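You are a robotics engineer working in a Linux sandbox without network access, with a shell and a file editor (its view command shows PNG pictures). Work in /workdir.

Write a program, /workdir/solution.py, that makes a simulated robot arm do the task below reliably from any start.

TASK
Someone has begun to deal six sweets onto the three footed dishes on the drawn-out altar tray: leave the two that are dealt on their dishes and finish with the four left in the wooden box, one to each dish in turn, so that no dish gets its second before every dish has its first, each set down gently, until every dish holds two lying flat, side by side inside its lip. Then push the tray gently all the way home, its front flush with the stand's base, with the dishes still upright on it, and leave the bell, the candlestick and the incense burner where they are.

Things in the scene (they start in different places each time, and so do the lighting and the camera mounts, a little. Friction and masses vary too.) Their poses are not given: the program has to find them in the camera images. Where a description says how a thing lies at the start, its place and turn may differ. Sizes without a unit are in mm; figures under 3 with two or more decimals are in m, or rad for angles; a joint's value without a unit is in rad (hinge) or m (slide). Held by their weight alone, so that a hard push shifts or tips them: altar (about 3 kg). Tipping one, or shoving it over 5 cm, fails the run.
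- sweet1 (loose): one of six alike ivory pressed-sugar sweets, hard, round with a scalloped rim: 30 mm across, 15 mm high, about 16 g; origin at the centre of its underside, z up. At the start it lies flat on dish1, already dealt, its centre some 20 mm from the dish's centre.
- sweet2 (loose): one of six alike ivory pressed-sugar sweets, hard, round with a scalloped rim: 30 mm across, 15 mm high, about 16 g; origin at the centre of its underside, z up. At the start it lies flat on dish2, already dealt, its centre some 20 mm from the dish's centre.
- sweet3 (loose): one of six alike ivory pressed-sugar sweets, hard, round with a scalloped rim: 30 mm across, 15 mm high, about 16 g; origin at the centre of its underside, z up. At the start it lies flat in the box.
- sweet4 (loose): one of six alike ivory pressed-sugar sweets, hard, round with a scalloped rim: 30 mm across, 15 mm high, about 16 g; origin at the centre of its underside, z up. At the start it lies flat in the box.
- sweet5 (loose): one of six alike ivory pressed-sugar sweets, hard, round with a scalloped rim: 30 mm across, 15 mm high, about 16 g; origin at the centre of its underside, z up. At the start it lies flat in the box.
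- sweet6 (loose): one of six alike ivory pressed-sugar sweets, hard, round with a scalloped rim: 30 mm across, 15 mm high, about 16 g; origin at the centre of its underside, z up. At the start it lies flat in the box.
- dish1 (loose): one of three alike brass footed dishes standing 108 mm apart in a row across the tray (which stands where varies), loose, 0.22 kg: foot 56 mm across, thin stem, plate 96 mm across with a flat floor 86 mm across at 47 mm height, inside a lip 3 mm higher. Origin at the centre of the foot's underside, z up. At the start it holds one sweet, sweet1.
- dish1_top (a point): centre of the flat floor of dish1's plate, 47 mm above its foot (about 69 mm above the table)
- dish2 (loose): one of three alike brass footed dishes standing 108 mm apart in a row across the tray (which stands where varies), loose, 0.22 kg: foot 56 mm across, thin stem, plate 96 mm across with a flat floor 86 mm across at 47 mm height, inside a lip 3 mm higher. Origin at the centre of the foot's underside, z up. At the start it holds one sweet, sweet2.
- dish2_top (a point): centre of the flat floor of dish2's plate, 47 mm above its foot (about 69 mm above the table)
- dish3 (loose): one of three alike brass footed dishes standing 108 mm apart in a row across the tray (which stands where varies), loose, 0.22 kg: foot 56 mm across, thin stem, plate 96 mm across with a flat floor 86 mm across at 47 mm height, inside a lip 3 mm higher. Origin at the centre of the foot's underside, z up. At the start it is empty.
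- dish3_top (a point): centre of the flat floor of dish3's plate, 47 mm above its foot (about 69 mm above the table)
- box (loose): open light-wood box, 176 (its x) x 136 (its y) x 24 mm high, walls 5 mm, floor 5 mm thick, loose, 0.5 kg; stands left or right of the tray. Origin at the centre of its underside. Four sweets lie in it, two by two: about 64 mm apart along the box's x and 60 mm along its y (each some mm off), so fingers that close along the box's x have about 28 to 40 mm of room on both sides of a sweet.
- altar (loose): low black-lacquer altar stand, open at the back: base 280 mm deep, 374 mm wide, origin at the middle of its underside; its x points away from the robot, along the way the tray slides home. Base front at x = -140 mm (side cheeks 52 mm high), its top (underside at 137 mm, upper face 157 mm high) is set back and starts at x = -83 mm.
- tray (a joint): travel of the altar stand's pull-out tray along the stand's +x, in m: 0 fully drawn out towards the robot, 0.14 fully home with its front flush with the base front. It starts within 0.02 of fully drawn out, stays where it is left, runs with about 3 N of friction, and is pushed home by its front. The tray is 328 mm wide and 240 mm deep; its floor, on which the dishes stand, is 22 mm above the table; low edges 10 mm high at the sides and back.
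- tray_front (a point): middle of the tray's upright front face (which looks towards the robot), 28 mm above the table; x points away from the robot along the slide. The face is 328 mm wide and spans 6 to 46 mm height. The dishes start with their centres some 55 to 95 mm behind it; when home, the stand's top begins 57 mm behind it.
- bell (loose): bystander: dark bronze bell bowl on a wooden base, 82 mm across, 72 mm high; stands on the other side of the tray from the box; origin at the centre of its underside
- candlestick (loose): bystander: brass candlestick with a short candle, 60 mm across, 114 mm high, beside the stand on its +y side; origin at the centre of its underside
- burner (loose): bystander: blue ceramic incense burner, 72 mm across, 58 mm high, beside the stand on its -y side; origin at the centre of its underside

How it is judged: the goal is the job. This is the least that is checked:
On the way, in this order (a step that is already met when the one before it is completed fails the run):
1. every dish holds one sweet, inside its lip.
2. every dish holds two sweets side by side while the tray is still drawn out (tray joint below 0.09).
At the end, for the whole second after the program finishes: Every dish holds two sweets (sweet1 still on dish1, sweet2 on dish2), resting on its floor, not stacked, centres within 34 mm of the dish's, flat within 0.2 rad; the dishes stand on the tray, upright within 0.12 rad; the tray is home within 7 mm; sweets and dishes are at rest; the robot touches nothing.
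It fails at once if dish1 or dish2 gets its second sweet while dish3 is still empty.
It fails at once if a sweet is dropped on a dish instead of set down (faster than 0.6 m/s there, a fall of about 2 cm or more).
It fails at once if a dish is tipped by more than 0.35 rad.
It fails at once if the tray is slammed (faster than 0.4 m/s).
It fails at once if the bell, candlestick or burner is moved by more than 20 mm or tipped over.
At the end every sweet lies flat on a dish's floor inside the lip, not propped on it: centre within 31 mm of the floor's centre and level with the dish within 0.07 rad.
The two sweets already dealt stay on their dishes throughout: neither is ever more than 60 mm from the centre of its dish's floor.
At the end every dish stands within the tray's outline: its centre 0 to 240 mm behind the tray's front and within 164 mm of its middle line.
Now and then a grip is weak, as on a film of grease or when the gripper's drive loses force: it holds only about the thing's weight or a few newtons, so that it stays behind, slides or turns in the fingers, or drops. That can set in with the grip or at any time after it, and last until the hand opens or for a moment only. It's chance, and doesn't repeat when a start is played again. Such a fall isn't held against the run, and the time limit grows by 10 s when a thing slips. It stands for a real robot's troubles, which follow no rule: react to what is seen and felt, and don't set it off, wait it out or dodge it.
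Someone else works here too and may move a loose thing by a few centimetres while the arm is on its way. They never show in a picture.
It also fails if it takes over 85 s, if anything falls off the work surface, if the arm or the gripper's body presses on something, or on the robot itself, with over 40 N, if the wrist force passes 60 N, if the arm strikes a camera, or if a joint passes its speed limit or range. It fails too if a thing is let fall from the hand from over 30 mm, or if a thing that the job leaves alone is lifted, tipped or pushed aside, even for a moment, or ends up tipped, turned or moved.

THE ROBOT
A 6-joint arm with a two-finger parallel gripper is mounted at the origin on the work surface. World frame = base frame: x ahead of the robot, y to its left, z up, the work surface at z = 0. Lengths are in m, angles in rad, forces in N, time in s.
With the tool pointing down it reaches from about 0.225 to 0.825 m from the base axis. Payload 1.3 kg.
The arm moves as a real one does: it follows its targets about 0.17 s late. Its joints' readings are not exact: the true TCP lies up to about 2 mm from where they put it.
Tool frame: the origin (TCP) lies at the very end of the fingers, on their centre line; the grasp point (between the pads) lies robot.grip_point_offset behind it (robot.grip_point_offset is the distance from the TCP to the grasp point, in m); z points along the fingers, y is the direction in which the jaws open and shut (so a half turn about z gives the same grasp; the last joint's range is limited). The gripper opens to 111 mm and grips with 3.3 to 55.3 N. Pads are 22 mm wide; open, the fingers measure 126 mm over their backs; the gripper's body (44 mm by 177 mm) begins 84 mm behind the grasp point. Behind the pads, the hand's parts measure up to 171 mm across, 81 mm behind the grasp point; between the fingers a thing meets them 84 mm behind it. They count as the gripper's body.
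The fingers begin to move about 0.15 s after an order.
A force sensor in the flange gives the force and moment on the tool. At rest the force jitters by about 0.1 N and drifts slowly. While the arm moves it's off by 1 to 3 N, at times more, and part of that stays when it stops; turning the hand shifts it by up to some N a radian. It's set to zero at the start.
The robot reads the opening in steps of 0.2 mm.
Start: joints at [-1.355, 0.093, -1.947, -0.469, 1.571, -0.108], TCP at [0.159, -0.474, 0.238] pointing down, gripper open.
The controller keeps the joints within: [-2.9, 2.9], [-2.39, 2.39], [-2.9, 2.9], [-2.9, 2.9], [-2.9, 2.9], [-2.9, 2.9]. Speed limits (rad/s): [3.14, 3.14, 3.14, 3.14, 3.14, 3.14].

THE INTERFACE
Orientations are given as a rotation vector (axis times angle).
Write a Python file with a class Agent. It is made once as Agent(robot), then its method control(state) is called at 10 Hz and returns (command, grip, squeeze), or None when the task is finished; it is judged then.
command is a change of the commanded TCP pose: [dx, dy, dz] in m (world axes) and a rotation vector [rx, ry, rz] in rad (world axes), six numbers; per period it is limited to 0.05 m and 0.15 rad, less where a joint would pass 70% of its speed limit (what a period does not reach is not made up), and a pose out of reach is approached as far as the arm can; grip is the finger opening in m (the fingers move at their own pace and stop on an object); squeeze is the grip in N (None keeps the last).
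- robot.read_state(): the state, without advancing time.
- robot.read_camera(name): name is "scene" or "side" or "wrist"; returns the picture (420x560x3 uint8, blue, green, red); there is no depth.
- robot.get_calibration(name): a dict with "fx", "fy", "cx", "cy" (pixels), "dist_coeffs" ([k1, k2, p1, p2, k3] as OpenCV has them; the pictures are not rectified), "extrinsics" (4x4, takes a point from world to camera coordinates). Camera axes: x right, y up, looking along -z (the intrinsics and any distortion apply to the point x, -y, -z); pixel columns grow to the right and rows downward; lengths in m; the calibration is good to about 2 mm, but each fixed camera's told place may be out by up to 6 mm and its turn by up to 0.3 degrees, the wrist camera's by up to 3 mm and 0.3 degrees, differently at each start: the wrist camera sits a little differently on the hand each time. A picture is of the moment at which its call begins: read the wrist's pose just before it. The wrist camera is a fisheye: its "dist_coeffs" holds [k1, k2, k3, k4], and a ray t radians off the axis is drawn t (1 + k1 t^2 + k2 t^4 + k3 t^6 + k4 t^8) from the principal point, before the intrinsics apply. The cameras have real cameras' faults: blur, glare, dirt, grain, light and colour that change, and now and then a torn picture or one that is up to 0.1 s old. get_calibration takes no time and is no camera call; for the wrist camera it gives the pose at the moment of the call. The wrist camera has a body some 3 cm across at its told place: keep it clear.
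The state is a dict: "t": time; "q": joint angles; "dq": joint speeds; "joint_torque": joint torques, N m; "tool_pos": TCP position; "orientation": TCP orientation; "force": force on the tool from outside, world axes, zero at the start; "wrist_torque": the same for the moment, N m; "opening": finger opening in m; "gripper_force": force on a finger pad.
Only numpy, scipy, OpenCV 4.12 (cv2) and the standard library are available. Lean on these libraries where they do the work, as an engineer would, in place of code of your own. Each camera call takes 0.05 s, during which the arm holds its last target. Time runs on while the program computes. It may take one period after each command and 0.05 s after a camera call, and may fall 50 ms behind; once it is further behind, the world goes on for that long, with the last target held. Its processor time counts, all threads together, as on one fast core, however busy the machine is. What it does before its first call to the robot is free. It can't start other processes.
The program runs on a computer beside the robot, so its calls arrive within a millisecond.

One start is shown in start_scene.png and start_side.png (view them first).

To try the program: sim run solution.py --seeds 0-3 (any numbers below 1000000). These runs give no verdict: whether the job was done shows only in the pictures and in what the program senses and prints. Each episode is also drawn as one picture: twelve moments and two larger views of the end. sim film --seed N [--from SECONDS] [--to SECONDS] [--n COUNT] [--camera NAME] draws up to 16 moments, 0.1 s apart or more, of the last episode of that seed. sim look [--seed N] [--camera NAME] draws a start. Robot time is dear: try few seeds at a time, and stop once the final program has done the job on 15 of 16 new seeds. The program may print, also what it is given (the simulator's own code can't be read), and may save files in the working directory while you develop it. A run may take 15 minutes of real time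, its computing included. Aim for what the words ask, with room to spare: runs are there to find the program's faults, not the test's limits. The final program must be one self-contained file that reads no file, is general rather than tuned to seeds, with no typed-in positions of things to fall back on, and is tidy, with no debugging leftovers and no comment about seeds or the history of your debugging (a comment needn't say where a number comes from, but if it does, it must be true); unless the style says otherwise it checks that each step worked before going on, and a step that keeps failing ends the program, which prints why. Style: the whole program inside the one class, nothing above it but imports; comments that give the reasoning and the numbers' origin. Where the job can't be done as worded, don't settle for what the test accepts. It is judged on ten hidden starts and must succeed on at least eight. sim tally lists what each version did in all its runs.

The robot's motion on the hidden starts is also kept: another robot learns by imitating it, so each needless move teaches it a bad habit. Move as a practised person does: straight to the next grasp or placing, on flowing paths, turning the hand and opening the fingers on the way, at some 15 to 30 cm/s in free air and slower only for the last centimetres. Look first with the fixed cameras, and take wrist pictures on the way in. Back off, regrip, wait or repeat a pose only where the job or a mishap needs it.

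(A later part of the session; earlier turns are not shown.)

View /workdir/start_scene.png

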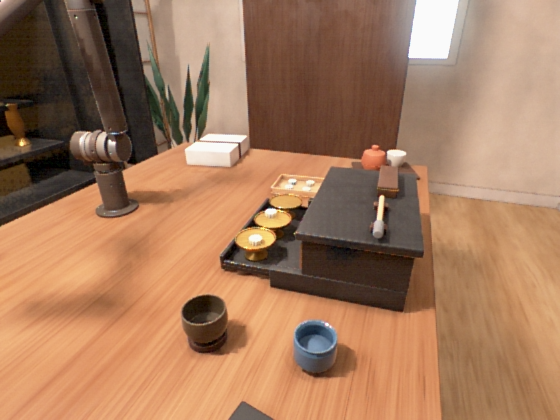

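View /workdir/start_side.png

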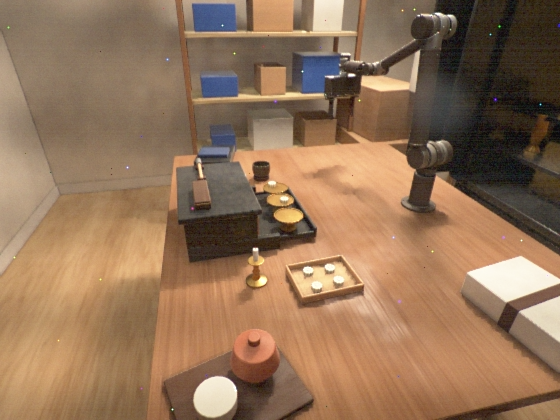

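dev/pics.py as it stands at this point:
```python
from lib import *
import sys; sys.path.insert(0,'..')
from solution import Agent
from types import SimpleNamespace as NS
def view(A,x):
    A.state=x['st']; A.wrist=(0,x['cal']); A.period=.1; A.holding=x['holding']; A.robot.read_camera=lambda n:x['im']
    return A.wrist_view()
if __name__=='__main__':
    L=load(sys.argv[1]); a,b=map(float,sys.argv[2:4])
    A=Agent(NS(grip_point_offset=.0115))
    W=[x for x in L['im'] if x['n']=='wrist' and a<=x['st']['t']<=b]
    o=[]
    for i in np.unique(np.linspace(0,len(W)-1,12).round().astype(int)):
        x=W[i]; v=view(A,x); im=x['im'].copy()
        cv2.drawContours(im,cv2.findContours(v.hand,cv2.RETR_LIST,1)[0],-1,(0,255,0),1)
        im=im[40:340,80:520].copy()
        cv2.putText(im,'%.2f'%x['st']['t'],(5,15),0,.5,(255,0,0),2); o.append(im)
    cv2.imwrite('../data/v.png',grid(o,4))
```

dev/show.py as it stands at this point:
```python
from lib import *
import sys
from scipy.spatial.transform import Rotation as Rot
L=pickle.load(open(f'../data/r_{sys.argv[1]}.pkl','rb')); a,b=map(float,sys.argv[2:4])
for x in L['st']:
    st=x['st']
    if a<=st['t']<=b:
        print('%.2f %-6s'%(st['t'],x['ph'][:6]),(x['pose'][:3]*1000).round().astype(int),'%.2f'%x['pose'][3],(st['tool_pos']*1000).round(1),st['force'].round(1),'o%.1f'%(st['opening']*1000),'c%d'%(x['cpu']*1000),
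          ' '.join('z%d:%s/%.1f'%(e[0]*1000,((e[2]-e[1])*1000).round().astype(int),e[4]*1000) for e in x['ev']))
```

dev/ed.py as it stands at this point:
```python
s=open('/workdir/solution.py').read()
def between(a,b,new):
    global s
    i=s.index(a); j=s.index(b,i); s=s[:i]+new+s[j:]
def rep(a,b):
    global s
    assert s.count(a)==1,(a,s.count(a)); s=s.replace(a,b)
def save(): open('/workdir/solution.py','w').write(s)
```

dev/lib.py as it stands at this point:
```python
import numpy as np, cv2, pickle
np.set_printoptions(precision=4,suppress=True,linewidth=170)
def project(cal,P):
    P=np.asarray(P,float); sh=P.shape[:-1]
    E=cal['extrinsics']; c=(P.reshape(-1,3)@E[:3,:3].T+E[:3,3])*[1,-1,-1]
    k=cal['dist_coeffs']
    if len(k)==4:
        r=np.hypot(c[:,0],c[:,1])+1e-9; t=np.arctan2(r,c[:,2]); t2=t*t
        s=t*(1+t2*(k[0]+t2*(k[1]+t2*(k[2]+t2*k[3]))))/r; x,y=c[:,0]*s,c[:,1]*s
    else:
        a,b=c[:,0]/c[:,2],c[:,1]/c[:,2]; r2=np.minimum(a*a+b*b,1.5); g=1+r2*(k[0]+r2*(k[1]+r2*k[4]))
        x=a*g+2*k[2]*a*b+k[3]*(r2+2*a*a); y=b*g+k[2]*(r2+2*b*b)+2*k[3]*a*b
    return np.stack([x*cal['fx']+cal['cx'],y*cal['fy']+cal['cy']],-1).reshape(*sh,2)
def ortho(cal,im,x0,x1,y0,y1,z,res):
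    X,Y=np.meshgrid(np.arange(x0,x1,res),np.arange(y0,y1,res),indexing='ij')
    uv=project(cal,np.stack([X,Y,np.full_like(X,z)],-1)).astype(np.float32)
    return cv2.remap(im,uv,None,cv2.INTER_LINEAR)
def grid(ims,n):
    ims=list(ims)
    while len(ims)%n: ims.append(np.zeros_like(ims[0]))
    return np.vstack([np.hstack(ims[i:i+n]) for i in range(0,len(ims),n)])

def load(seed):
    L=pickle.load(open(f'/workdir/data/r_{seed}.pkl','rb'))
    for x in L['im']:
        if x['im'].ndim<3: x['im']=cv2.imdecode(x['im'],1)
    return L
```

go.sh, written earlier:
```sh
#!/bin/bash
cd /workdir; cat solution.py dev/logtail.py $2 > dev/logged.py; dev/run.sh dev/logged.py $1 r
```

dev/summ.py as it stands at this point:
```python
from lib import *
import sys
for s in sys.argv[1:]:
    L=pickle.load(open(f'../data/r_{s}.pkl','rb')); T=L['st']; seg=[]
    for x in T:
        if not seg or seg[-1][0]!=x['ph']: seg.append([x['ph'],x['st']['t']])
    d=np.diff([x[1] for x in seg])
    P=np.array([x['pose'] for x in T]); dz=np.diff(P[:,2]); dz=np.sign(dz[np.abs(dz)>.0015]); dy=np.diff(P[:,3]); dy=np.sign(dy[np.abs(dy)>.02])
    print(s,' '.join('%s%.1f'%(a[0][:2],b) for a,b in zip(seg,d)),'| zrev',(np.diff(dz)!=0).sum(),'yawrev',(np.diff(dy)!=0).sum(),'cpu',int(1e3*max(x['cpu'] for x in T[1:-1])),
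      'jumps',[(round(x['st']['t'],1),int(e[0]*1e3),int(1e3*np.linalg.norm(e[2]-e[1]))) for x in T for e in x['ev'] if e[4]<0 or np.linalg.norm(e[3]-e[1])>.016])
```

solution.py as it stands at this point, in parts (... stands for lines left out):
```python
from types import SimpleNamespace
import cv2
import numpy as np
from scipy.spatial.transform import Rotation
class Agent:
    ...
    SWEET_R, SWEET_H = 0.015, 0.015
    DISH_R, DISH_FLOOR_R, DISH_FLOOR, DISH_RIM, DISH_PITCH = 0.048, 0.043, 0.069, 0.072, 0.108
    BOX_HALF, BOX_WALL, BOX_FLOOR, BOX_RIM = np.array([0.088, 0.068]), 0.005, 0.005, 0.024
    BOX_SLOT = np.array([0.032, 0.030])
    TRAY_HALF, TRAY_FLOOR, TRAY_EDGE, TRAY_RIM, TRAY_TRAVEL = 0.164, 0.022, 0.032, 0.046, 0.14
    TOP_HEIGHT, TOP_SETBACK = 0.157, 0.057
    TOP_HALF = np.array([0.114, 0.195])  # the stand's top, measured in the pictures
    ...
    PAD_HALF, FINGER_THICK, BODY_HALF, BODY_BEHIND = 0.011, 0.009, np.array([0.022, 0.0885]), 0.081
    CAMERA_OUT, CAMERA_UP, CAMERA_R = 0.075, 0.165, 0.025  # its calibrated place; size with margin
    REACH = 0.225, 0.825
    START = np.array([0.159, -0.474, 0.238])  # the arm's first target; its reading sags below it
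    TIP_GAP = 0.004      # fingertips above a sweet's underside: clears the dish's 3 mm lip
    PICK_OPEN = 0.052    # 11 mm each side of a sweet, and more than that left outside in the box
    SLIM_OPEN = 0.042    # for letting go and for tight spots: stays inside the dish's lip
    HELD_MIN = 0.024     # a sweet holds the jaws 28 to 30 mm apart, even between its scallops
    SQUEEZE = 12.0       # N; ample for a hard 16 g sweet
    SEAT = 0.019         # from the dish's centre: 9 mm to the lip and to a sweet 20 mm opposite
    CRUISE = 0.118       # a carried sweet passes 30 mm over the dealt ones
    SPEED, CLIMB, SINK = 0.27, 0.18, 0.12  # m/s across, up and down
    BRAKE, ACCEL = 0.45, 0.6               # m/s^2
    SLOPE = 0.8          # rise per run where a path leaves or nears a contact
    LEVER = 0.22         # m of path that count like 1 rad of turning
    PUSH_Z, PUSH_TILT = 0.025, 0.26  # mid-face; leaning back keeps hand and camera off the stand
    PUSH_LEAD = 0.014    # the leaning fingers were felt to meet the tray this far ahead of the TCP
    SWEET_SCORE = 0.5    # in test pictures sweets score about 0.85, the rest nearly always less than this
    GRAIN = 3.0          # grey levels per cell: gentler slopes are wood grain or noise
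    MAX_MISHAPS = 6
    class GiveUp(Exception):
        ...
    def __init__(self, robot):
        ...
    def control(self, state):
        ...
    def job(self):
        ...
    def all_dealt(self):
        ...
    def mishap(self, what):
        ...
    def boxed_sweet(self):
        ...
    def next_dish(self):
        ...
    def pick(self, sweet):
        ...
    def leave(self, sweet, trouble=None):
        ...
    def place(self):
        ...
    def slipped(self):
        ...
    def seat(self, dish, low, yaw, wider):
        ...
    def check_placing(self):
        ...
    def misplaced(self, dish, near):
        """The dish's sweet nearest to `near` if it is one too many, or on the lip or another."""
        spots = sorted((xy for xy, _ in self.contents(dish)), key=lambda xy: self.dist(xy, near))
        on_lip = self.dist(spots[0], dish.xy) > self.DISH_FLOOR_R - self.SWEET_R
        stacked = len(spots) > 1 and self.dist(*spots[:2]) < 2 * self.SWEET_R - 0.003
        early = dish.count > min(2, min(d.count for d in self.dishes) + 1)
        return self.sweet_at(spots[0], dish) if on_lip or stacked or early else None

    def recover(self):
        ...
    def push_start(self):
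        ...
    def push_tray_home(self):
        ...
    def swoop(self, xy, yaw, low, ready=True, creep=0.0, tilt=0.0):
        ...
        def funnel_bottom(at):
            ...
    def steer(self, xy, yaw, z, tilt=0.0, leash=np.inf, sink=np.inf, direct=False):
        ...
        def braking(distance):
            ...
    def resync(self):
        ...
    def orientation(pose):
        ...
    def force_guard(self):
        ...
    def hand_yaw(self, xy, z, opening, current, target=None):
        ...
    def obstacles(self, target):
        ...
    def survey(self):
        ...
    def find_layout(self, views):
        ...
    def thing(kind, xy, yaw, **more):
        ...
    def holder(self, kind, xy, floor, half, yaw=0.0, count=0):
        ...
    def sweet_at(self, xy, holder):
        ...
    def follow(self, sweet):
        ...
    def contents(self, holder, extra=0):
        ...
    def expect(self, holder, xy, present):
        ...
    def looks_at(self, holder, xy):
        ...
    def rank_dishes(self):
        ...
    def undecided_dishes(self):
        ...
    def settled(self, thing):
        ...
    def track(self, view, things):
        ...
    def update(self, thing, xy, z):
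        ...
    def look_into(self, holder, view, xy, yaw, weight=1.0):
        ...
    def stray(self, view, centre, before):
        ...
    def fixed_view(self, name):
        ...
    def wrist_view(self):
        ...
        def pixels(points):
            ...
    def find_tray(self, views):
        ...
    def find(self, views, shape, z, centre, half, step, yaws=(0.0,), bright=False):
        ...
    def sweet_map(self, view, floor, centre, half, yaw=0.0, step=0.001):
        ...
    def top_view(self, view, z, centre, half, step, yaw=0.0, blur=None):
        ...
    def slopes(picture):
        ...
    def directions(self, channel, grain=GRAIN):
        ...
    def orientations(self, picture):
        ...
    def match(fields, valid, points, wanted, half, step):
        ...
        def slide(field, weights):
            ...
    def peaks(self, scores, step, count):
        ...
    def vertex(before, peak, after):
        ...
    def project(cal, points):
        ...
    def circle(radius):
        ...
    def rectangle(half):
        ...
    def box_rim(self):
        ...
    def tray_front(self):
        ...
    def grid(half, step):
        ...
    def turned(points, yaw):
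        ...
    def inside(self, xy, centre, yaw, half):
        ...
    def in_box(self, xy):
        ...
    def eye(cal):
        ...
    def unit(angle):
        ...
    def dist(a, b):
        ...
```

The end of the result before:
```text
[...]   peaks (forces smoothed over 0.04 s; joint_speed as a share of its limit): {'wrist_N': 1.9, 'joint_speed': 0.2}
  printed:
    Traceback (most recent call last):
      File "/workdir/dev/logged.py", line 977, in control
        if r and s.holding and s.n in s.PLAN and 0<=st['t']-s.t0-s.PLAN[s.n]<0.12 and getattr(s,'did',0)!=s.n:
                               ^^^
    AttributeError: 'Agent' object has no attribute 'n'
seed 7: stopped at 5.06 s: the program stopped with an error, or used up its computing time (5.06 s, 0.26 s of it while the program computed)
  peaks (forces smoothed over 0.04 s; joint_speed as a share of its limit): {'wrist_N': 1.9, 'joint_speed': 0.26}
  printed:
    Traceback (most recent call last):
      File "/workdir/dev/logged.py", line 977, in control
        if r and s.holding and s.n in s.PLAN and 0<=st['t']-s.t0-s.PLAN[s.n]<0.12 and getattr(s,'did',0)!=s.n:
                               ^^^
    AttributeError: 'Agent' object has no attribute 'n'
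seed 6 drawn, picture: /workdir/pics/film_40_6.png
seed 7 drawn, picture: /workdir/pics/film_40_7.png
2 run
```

```bash
cd /workdir/dev; cat > drop.py <<'E'

Logged = Agent
class Agent(Logged):
    # dev only: lets the sweet go in mid-carry to exercise the recovery
    PLAN = PLANS
    n=0; was=False; t0=0
    def control(s, st):
        r=Logged.control(s,st)
        if s.holding and not s.was: s.n+=1; s.t0=st['t']
        s.was=s.holding
        if r and s.holding and s.n in s.PLAN and 0<=st['t']-s.t0-s.PLAN[s.n]<0.19:
            print('inject',round(st['t'],2),st['tool_pos'].round(3)); return r[0],0.033,r[2]
        return r
E
sed "s/PLANS/{1:0.65,3:1.0,5:1.6}/" drop.py > d1.py; ./go.sh 6-7 dev/d1.py
```

```text
seed 6: ran (40.37 s, 0.47 s of it while the program computed)
  peaks (forces smoothed over 0.04 s; joint_speed as a share of its limit): {'wrist_N': 15.31, 'joint_speed': 0.32}
  printed:
    3.9 s: the sweet slipped out of the fingers
    inject 12.64 [ 0.487 -0.251  0.114]
    inject 12.74 [ 0.49  -0.224  0.116]
    13.1 s: the sweet slipped out of the fingers
    inject 26.09 [ 0.503 -0.105  0.117]
    26.5 s: the sweet slipped out of the fingers
    Done: two sweets on every dish and the tray is home.
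    FINAL [[([2.0, -20.0], 0.87), ([-2.0, 19.0], 0.85)], [([15.0, -14.0], 0.84), ([-15.0, -19.0], 0.71)], [([-12.0, -16.0], 0.83), ([13.0, 15.0], 0.8)]]
seed 7: ran (16.02 s, 0.32 s of it while the program computed)
  peaks (forces smoothed over 0.04 s; joint_speed as a share of its limit): {'wrist_N': 1.98, 'joint_speed': 0.39}
  printed:
    inject 5.71 [0.472 0.21  0.081]
    inject 5.81 [0.476 0.19  0.095]
    6.2 s: the sweet slipped out of the fingers
    Stopped at 14.6 s: a lost sweet cannot be found
    FINAL [[], [([-7.0, 18.0], 0.84)], [([-8.0, -18.0], 0.85)]]
seed 6 drawn, picture: /workdir/pics/film_42_6.png
seed 7 drawn, picture: /workdir/pics/film_42_7.png
2 run
```

```bash
cd /workdir/dev; python3 pics.py 6 13 40; cp ../data/v.png ../data/v2.png; python3 pics.py 7 5.5 16; python3 summ.py 6;  python3 show.py 6 26 29 | cut -c1-150
```

View /workdir/data/v2.png

View /workdir/data/v.png

View /workdir/pics/film_42_7.png

```text
6 pi3.5 pl0.4 re0.3 pi1.4 pl2.8 ch0.4 pi2.8 pl1.5 re1.7 pi2.2 pl3.6 ch0.5 pi3.4 pl2.1 re0.9 pi3.1 pl2.9 ch0.4 pu5.1 | zrev 20 yawrev 8 cpu 112 jumps []
26.09 place  [510 -28 118] -0.61 [ 502.8 -105.2  117.1] [-2.8 -1.  -0.6] o29.4 c31 z72:[ 0 -1]/1.7 z72:[1 0]/1.7
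26.24 place  [512  -4 118] -0.59 [506.4 -65.9 117.2] [-2.3 -0.9 -0.6] o29.4 c32 z72:[ 2 11]/1.8 z72:[ 1 13]/1.7 z72:[-1 13]/1.2 z46:[1 0]/1.5
26.39 place  [513  11 109] -0.58 [509.3 -31.6 117.3] [-3.6  0.5 -2.1] o32.6 c32 z72:[1 9]/1.8 z72:[0 9]/1.8 z72:[-1  9]/1.3 z46:[0 0]/1.6
26.54 recove [514  15 115] -0.57 [510.7  -3.1 117.4] [-3.2  1.5 -0.4] o23.2 c0 
26.64 recove [514  14 127] -0.57 [513.    5.7 116.7] [-1.7  0.5 -0.8] o8.0 c0 
26.74 recove [513   6 135] -0.57 [512.7  15.2 115.8] [-2.6  0.7  0.1] o6.2 c0 
26.84 recove [512  -8 138] -0.57 [510.1  14.6 116.8] [-4.7  0.7 -1.1] o20.1 c0 
26.94 recove [510 -20 138] -0.58 [512.   12.3 126.6] [-2.6  1.7 -1.1] o35.7 c0 
27.04 recove [510 -28 138] -0.58 [512.    0.6 133.5] [-3.6  0.6  0. ] o49.1 c0 
27.14 recove [509 -32 138] -0.58 [511.  -12.  136.3] [-2.   1.3 -0.5] o51.7 c63 z72:[-1 -8]/1.6 z72:[-1 -8]/1.6 z72:[-1 -7]/1.3
27.29 recove [509 -32 138] -0.58 [509.6 -30.7 138. ] [-3.  -0.4  0.1] o52.0 c84 z72:[ 0 -1]/1.5 z72:[0 1]/1.5 z72:[0 0]/1.4
27.44 pick   [510 -44 125] -0.61 [509.8 -31.6 138.5] [-2.9  0.  -1. ] o52.0 c65 z72:[0 0]/1.1 z72:[0 0]/1.1 z72:[0 1]/1.2 z1:[0 0]/0.8
27.59 pick   [511 -57 119] -0.64 [509.8 -32.  138.7] [-3.3  0.8 -0.7] o52.0 c4 z1:[0 0]/0.8
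27.69 pick   [513 -76 118] -0.68 [514.3 -33.3 137.7] [-3.2  3.8  0. ] o52.0 c8 z1:[0 0]/0.8
27.79 pick   [ 515 -100  118] -0.73 [513.1 -49.5 128.5] [-3.5  0.4 -1.3] o52.0 c5 z1:[0 0]/0.8
27.89 pick   [ 517 -127  118] -0.79 [512.8 -64.6 122.5] [-3.1  0.3  0.4] o52.0 c4 z1:[0 0]/0.8
27.99 pick   [ 520 -154  118] -0.85 [511.8 -84.1 117.8] [-2.5  0.1 -1.3] o52.0 c5 z1:[0 0]/0.8
28.09 pick   [ 522 -181  118] -0.91 [ 515.5 -109.2  118.6] [-2.3  1.7  0.2] o52.0 c7 z1:[0 0]/0.8
28.19 pick   [ 524 -208  118] -0.97 [ 517.6 -135.4  118.2] [-2.1  0.9 -0.1] o52.0 c5 z1:[0 0]/0.8
28.29 pick   [ 526 -235  118] -1.03 [ 520.  -162.1  118.2] [-1.1  0.6 -0. ] o52.0 c7 z1:[0 0]/0.8
28.39 pick   [ 529 -262  118] -1.08 [ 522.3 -188.9  118.1] [-1.6  0.3 -1.1] o52.0 c2 z1:[0 0]/0.8
28.49 pick   [ 531 -289  118] -1.14 [ 524.7 -215.8  118.1] [-0.9  1.5 -0.4] o52.0 c6 z1:[0 0]/0.8
28.59 pick   [ 534 -329  118] -1.23 [ 527.  -242.6  118. ] [-1.5 -0.3 -1. ] o52.0 c41 z24:[0 0]/1.3 z1:[0 0]/0.8
28.74 pick   [ 537 -360  104] -1.30 [ 528.1 -281.5  117.9] [-1.5  1.6 -1.2] o52.0 c50 z24:[0 0]/1.5 z1:[0 0]/0.9
28.89 pick   [ 539 -382   86] -1.35 [ 530.5 -321.   117.6] [-1.   0.6 -0.1] o52.0 c37 z24:[0 0]/1.5 z1:[0 0]/0.9
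```

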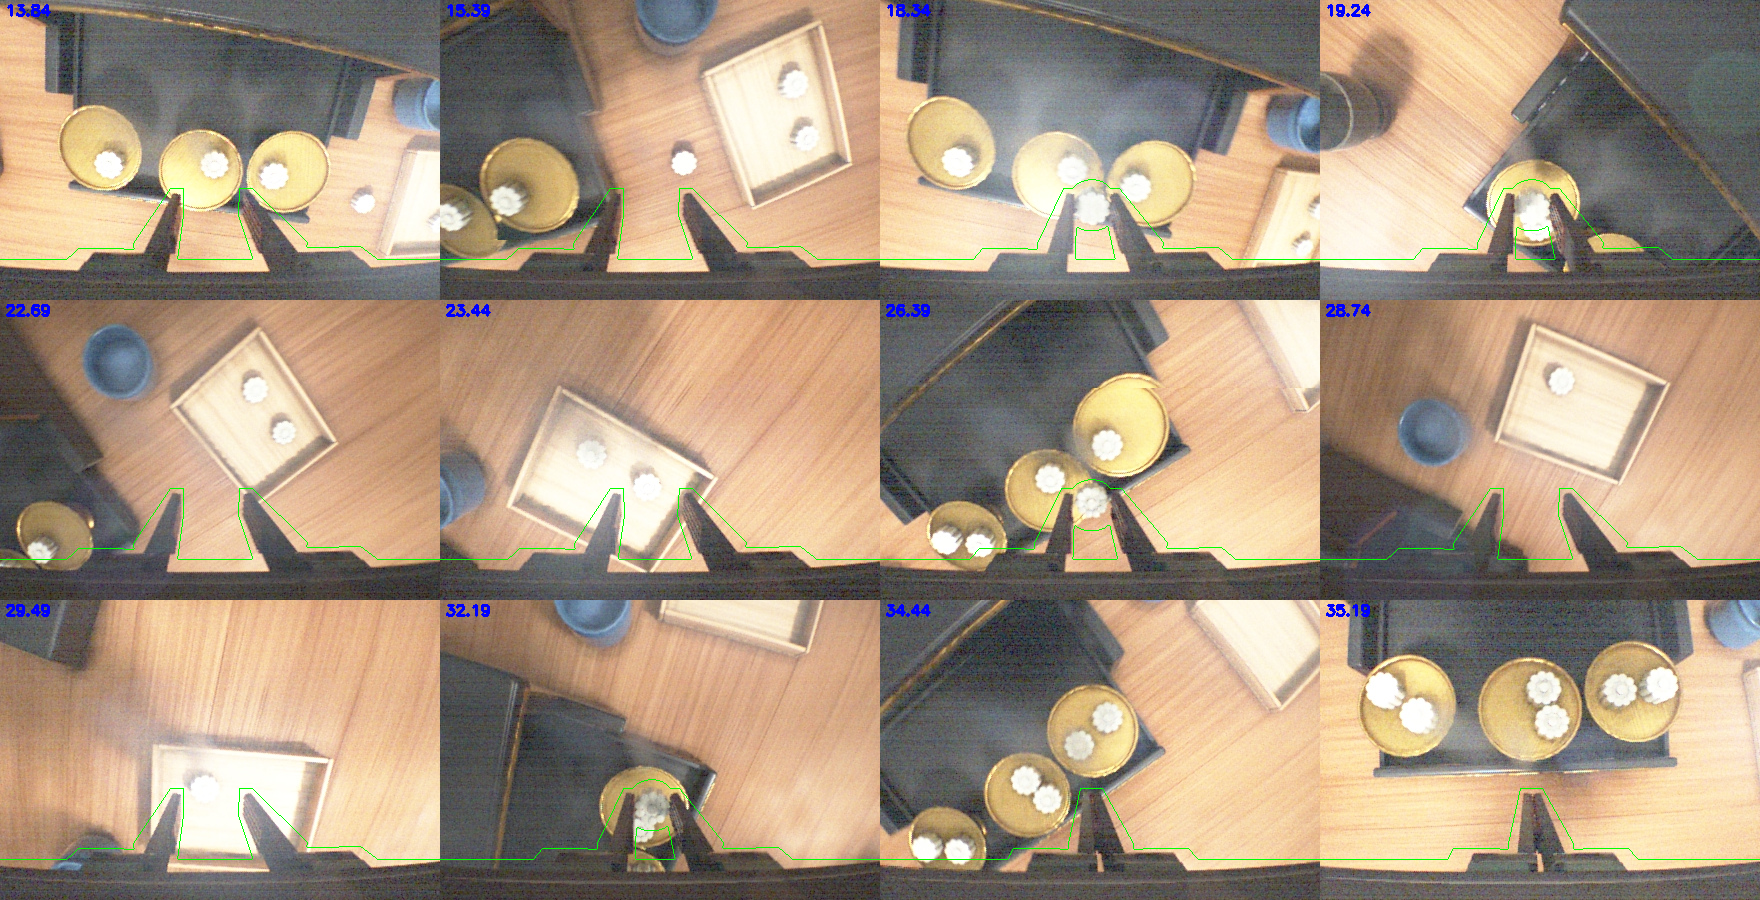

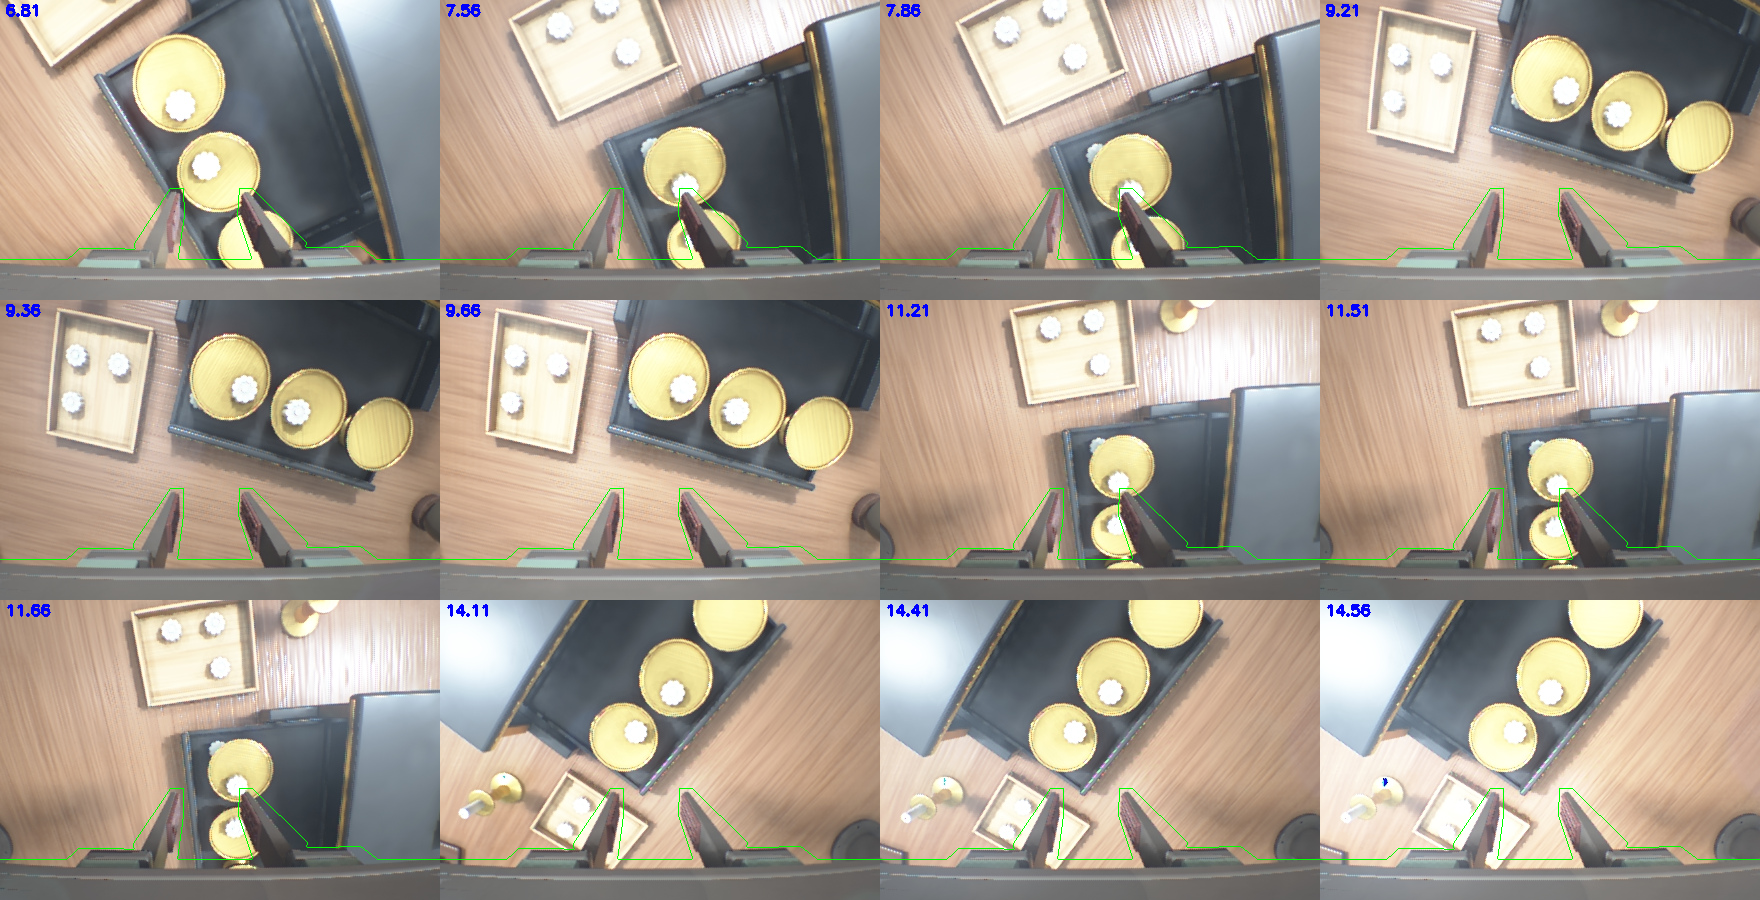

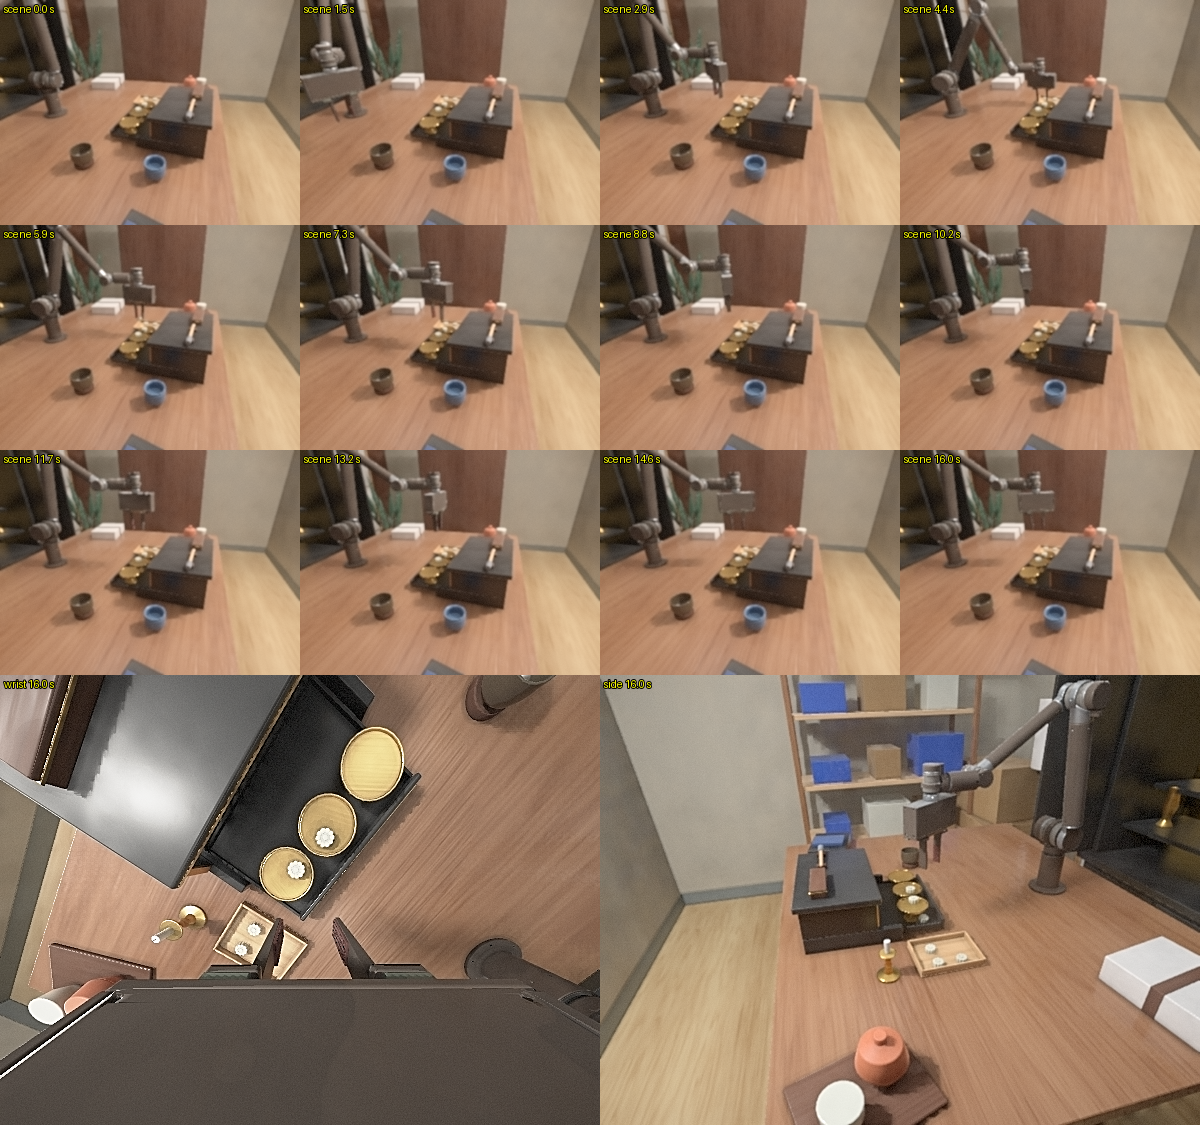

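```bash
cd /workdir/dev; python3 - <<'E'
from ed import *
rep("on_lip = self.dist(spots[0], dish.xy) > self.DISH_FLOOR_R - self.SWEET_R","on_lip = self.dist(spots[0], dish.xy) > self.DISH_FLOOR_R - self.SWEET_R - 0.001")
rep("self.dist(*spots[:2]) < 2 * self.SWEET_R - 0.003","self.dist(*spots[:2]) < 2 * self.SWEET_R")
save()
E
./go.sh 12-19 | grep -v drawn; python3 summ.py 12 13 14 15 16 17 18 19
cat > plot.py <<'E'
from lib import *
import sys
o=[]
for s in sys.argv[1:]:
    T=pickle.load(open(f'../data/r_{s}.pkl','rb'))['st']; t=np.array([x['st']['t'] for x in T]); P=np.array([x['st']['tool_pos'] for x in T]); yaw=np.array([x['pose'][3] for x in T])
    v=np.r_[0,np.linalg.norm(np.diff(P,axis=0),axis=1)/np.diff(t)]; im=np.full((260,1900,3),255,np.uint8)
    for y,c in ((v*700,(0,0,255)),(P[:,2]*1000,(255,0,0)),(yaw*45+130,(0,150,0))): cv2.polylines(im,[np.c_[t*36,255-y].astype(np.int32)],False,c,1,16)
    cv2.polylines(im,[np.c_[1680-P[:,1]*450,250-P[:,2]*1000].astype(np.int32)],False,0,1,16); cv2.putText(im,s,(5,20),0,.7,0,2); o.append(im)
cv2.imwrite('../data/v.png',np.vstack(o))
E
python3 plot.py 12 13 14 15 16
```

View /workdir/data/v.png

```text
seed 12: ran (36.54 s, 0.44 s of it while the program computed)
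  peaks (forces smoothed over 0.04 s; joint_speed as a share of its limit): {'wrist_N': 11.9, 'joint_speed': 0.35}
  printed:
    Done: two sweets on every dish and the tray is home.
    FINAL [[([18.0, 6.0], 0.88), ([-18.0, -7.0], 0.83)], [([-8.0, 17.0], 0.86), ([10.0, -20.0], 0.74)], [([-8.0, -17.0], 0.83), ([9.0, 15.0], 0.82)]]
seed 13: ran (39.88 s, 0.42 s of it while the program computed)
  peaks (forces smoothed over 0.04 s; joint_speed as a share of its limit): {'wrist_N': 10.67, 'joint_speed': 0.35}
  printed:
    Done: two sweets on every dish and the tray is home.
    FINAL [[([18.0, 3.0], 0.87), ([-19.0, -6.0], 0.86)], [([-8.0, -18.0], 0.83), ([9.0, 16.0], 0.8)], [([-7.0, 20.0], 0.83), ([9.0, -20.0], 0.66)]]
seed 14: ran (35.71 s, 0.41 s of it while the program computed)
  peaks (forces smoothed over 0.04 s; joint_speed as a share of its limit): {'wrist_N': 13.08, 'joint_speed': 0.31}
  printed:
    Done: two sweets on every dish and the tray is home.
    FINAL [[([16.0, 10.0], 0.88), ([-14.0, -10.0], 0.84)], [([2.0, 20.0], 0.87), ([-1.0, -21.0], 0.84)], [([5.0, -20.0], 0.83), ([-3.0, 15.0], 0.79)]]
seed 15: ran (41.32 s, 0.37 s of it while the program computed)
  peaks (forces smoothed over 0.04 s; joint_speed as a share of its limit): {'wrist_N': 11.21, 'joint_speed': 0.32}
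  printed:
    20.5 s: the sweet slipped out of the fingers
    29.3 s: the sweet slipped out of the fingers
    Done: two sweets on every dish and the tray is home.
    FINAL [[([6.0, 14.0], 0.85), ([-13.0, -19.0], 0.81)], [([3.0, 22.0], 0.84), ([-7.0, -19.0], 0.84)], [([-4.0, 21.0], 0.83), ([-0.0, -18.0], 0.63)]]
seed 16: ran (34.28 s, 0.47 s of it while the program computed)
  peaks (forces smoothed over 0.04 s; joint_speed as a share of its limit): {'wrist_N': 16.46, 'joint_speed': 0.37}
  printed:
    Done: two sweets on every dish and the tray is home.
    FINAL [[([10.0, 16.0], 0.83), ([-8.0, -16.0], 0.81)], [([-8.0, -19.0], 0.85), ([9.0, 17.0], 0.82)], [([20.0, -8.0], 0.88), ([-15.0, 8.0], 0.84)]]
seed 17: ran (37.43 s, 0.38 s of it while the program computed)
  peaks (forces smoothed over 0.04 s; joint_speed as a share of its limit): {'wrist_N': 14.27, 'joint_speed': 0.37}
  printed:
    Done: two sweets on every dish and the tray is home.
    FINAL [[([-10.0, -17.0], 0.61), ([11.0, 16.0], 0.56)], [([-7.0, 18.0], 0.88), ([7.0, -21.0], 0.79)], [([11.0, 15.0], 0.88), ([-11.0, -16.0], 0.8)]]
seed 18: ran (39.78 s, 0.33 s of it while the program computed)
  peaks (forces smoothed over 0.04 s; joint_speed as a share of its limit): {'wrist_N': 16.21, 'joint_speed': 0.32}
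  printed:
    Done: two sweets on every dish and the tray is home.
    FINAL [[([-2.0, -18.0], 0.87), ([3.0, 22.0], 0.77)], [([-19.0, -7.0], 0.85), ([19.0, 5.0], 0.84)], [([10.0, -19.0], 0.83), ([-7.0, 16.0], 0.74)]]
seed 19: ran (33.28 s, 0.38 s of it while the program computed)
  peaks (forces smoothed over 0.04 s; joint_speed as a share of its limit): {'wrist_N': 9.8, 'joint_speed': 0.35}
  printed:
    Done: two sweets on every dish and the tray is home.
    FINAL [[([7.0, 17.0], 0.81), ([-10.0, -19.0], 0.8)], [([5.0, 17.0], 0.87), ([-7.0, -20.0], 0.74)], [([4.0, 19.0], 0.78), ([-3.0, -18.0], 0.64)]]
8 run
12 pi5.6 pl3.4 ch0.5 pi3.6 pl3.5 ch0.5 pi3.2 pl3.1 ch0.4 pi3.1 pl2.9 ch0.4 pu4.9 | zrev 18 yawrev 5 cpu 56 jumps []
13 pi5.5 pl3.8 ch0.4 pi3.7 pl4.1 ch0.4 pi3.8 pl3.7 ch0.4 pi3.4 pl3.4 ch0.5 pu5.5 | zrev 16 yawrev 7 cpu 58 jumps []
14 pi5.2 pl3.5 ch0.5 pi3.3 pl3.4 ch0.4 pi3.1 pl3.2 ch0.4 pi2.9 pl2.8 ch0.5 pu5.2 | zrev 18 yawrev 7 cpu 82 jumps []
15 pi5.2 pl4.1 ch0.6 pi2.8 pl3.4 ch0.6 pi3.4 pl0.4 re0.4 pi1.5 pl3.2 ch0.6 pi2.8 pl0.4 re0.5 pi1.3 pl2.7 ch0.6 pu5.6 | zrev 20 yawrev 7 cpu 142 jumps [(32.6, 72, 23)]
16 pi3.3 pl3.4 ch0.5 pi3.4 pl3.4 ch0.5 pi3.2 pl3.3 ch0.4 pi3.0 pl2.8 ch0.4 pu5.2 | zrev 18 yawrev 4 cpu 57 jumps []
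17 pi4.8 pl5.8 ch0.4 pi2.6 pl3.4 ch0.4 pi3.1 pl3.1 ch0.4 pi3.7 pl3.0 ch0.4 pu4.8 | zrev 22 yawrev 5 cpu 57 jumps []
18 pi5.2 pl3.5 ch0.4 pi3.6 pl4.2 ch0.4 pi3.8 pl3.8 ch0.4 pi3.8 pl3.3 ch0.5 pu5.4 | zrev 20 yawrev 5 cpu 56 jumps []
19 pi5.5 pl2.7 ch0.8 pi2.0 pl3.2 ch0.4 pi3.0 pl2.9 ch0.4 pi2.6 pl2.6 ch0.4 pu5.2 | zrev 16 yawrev 7 cpu 57 jumps []
```

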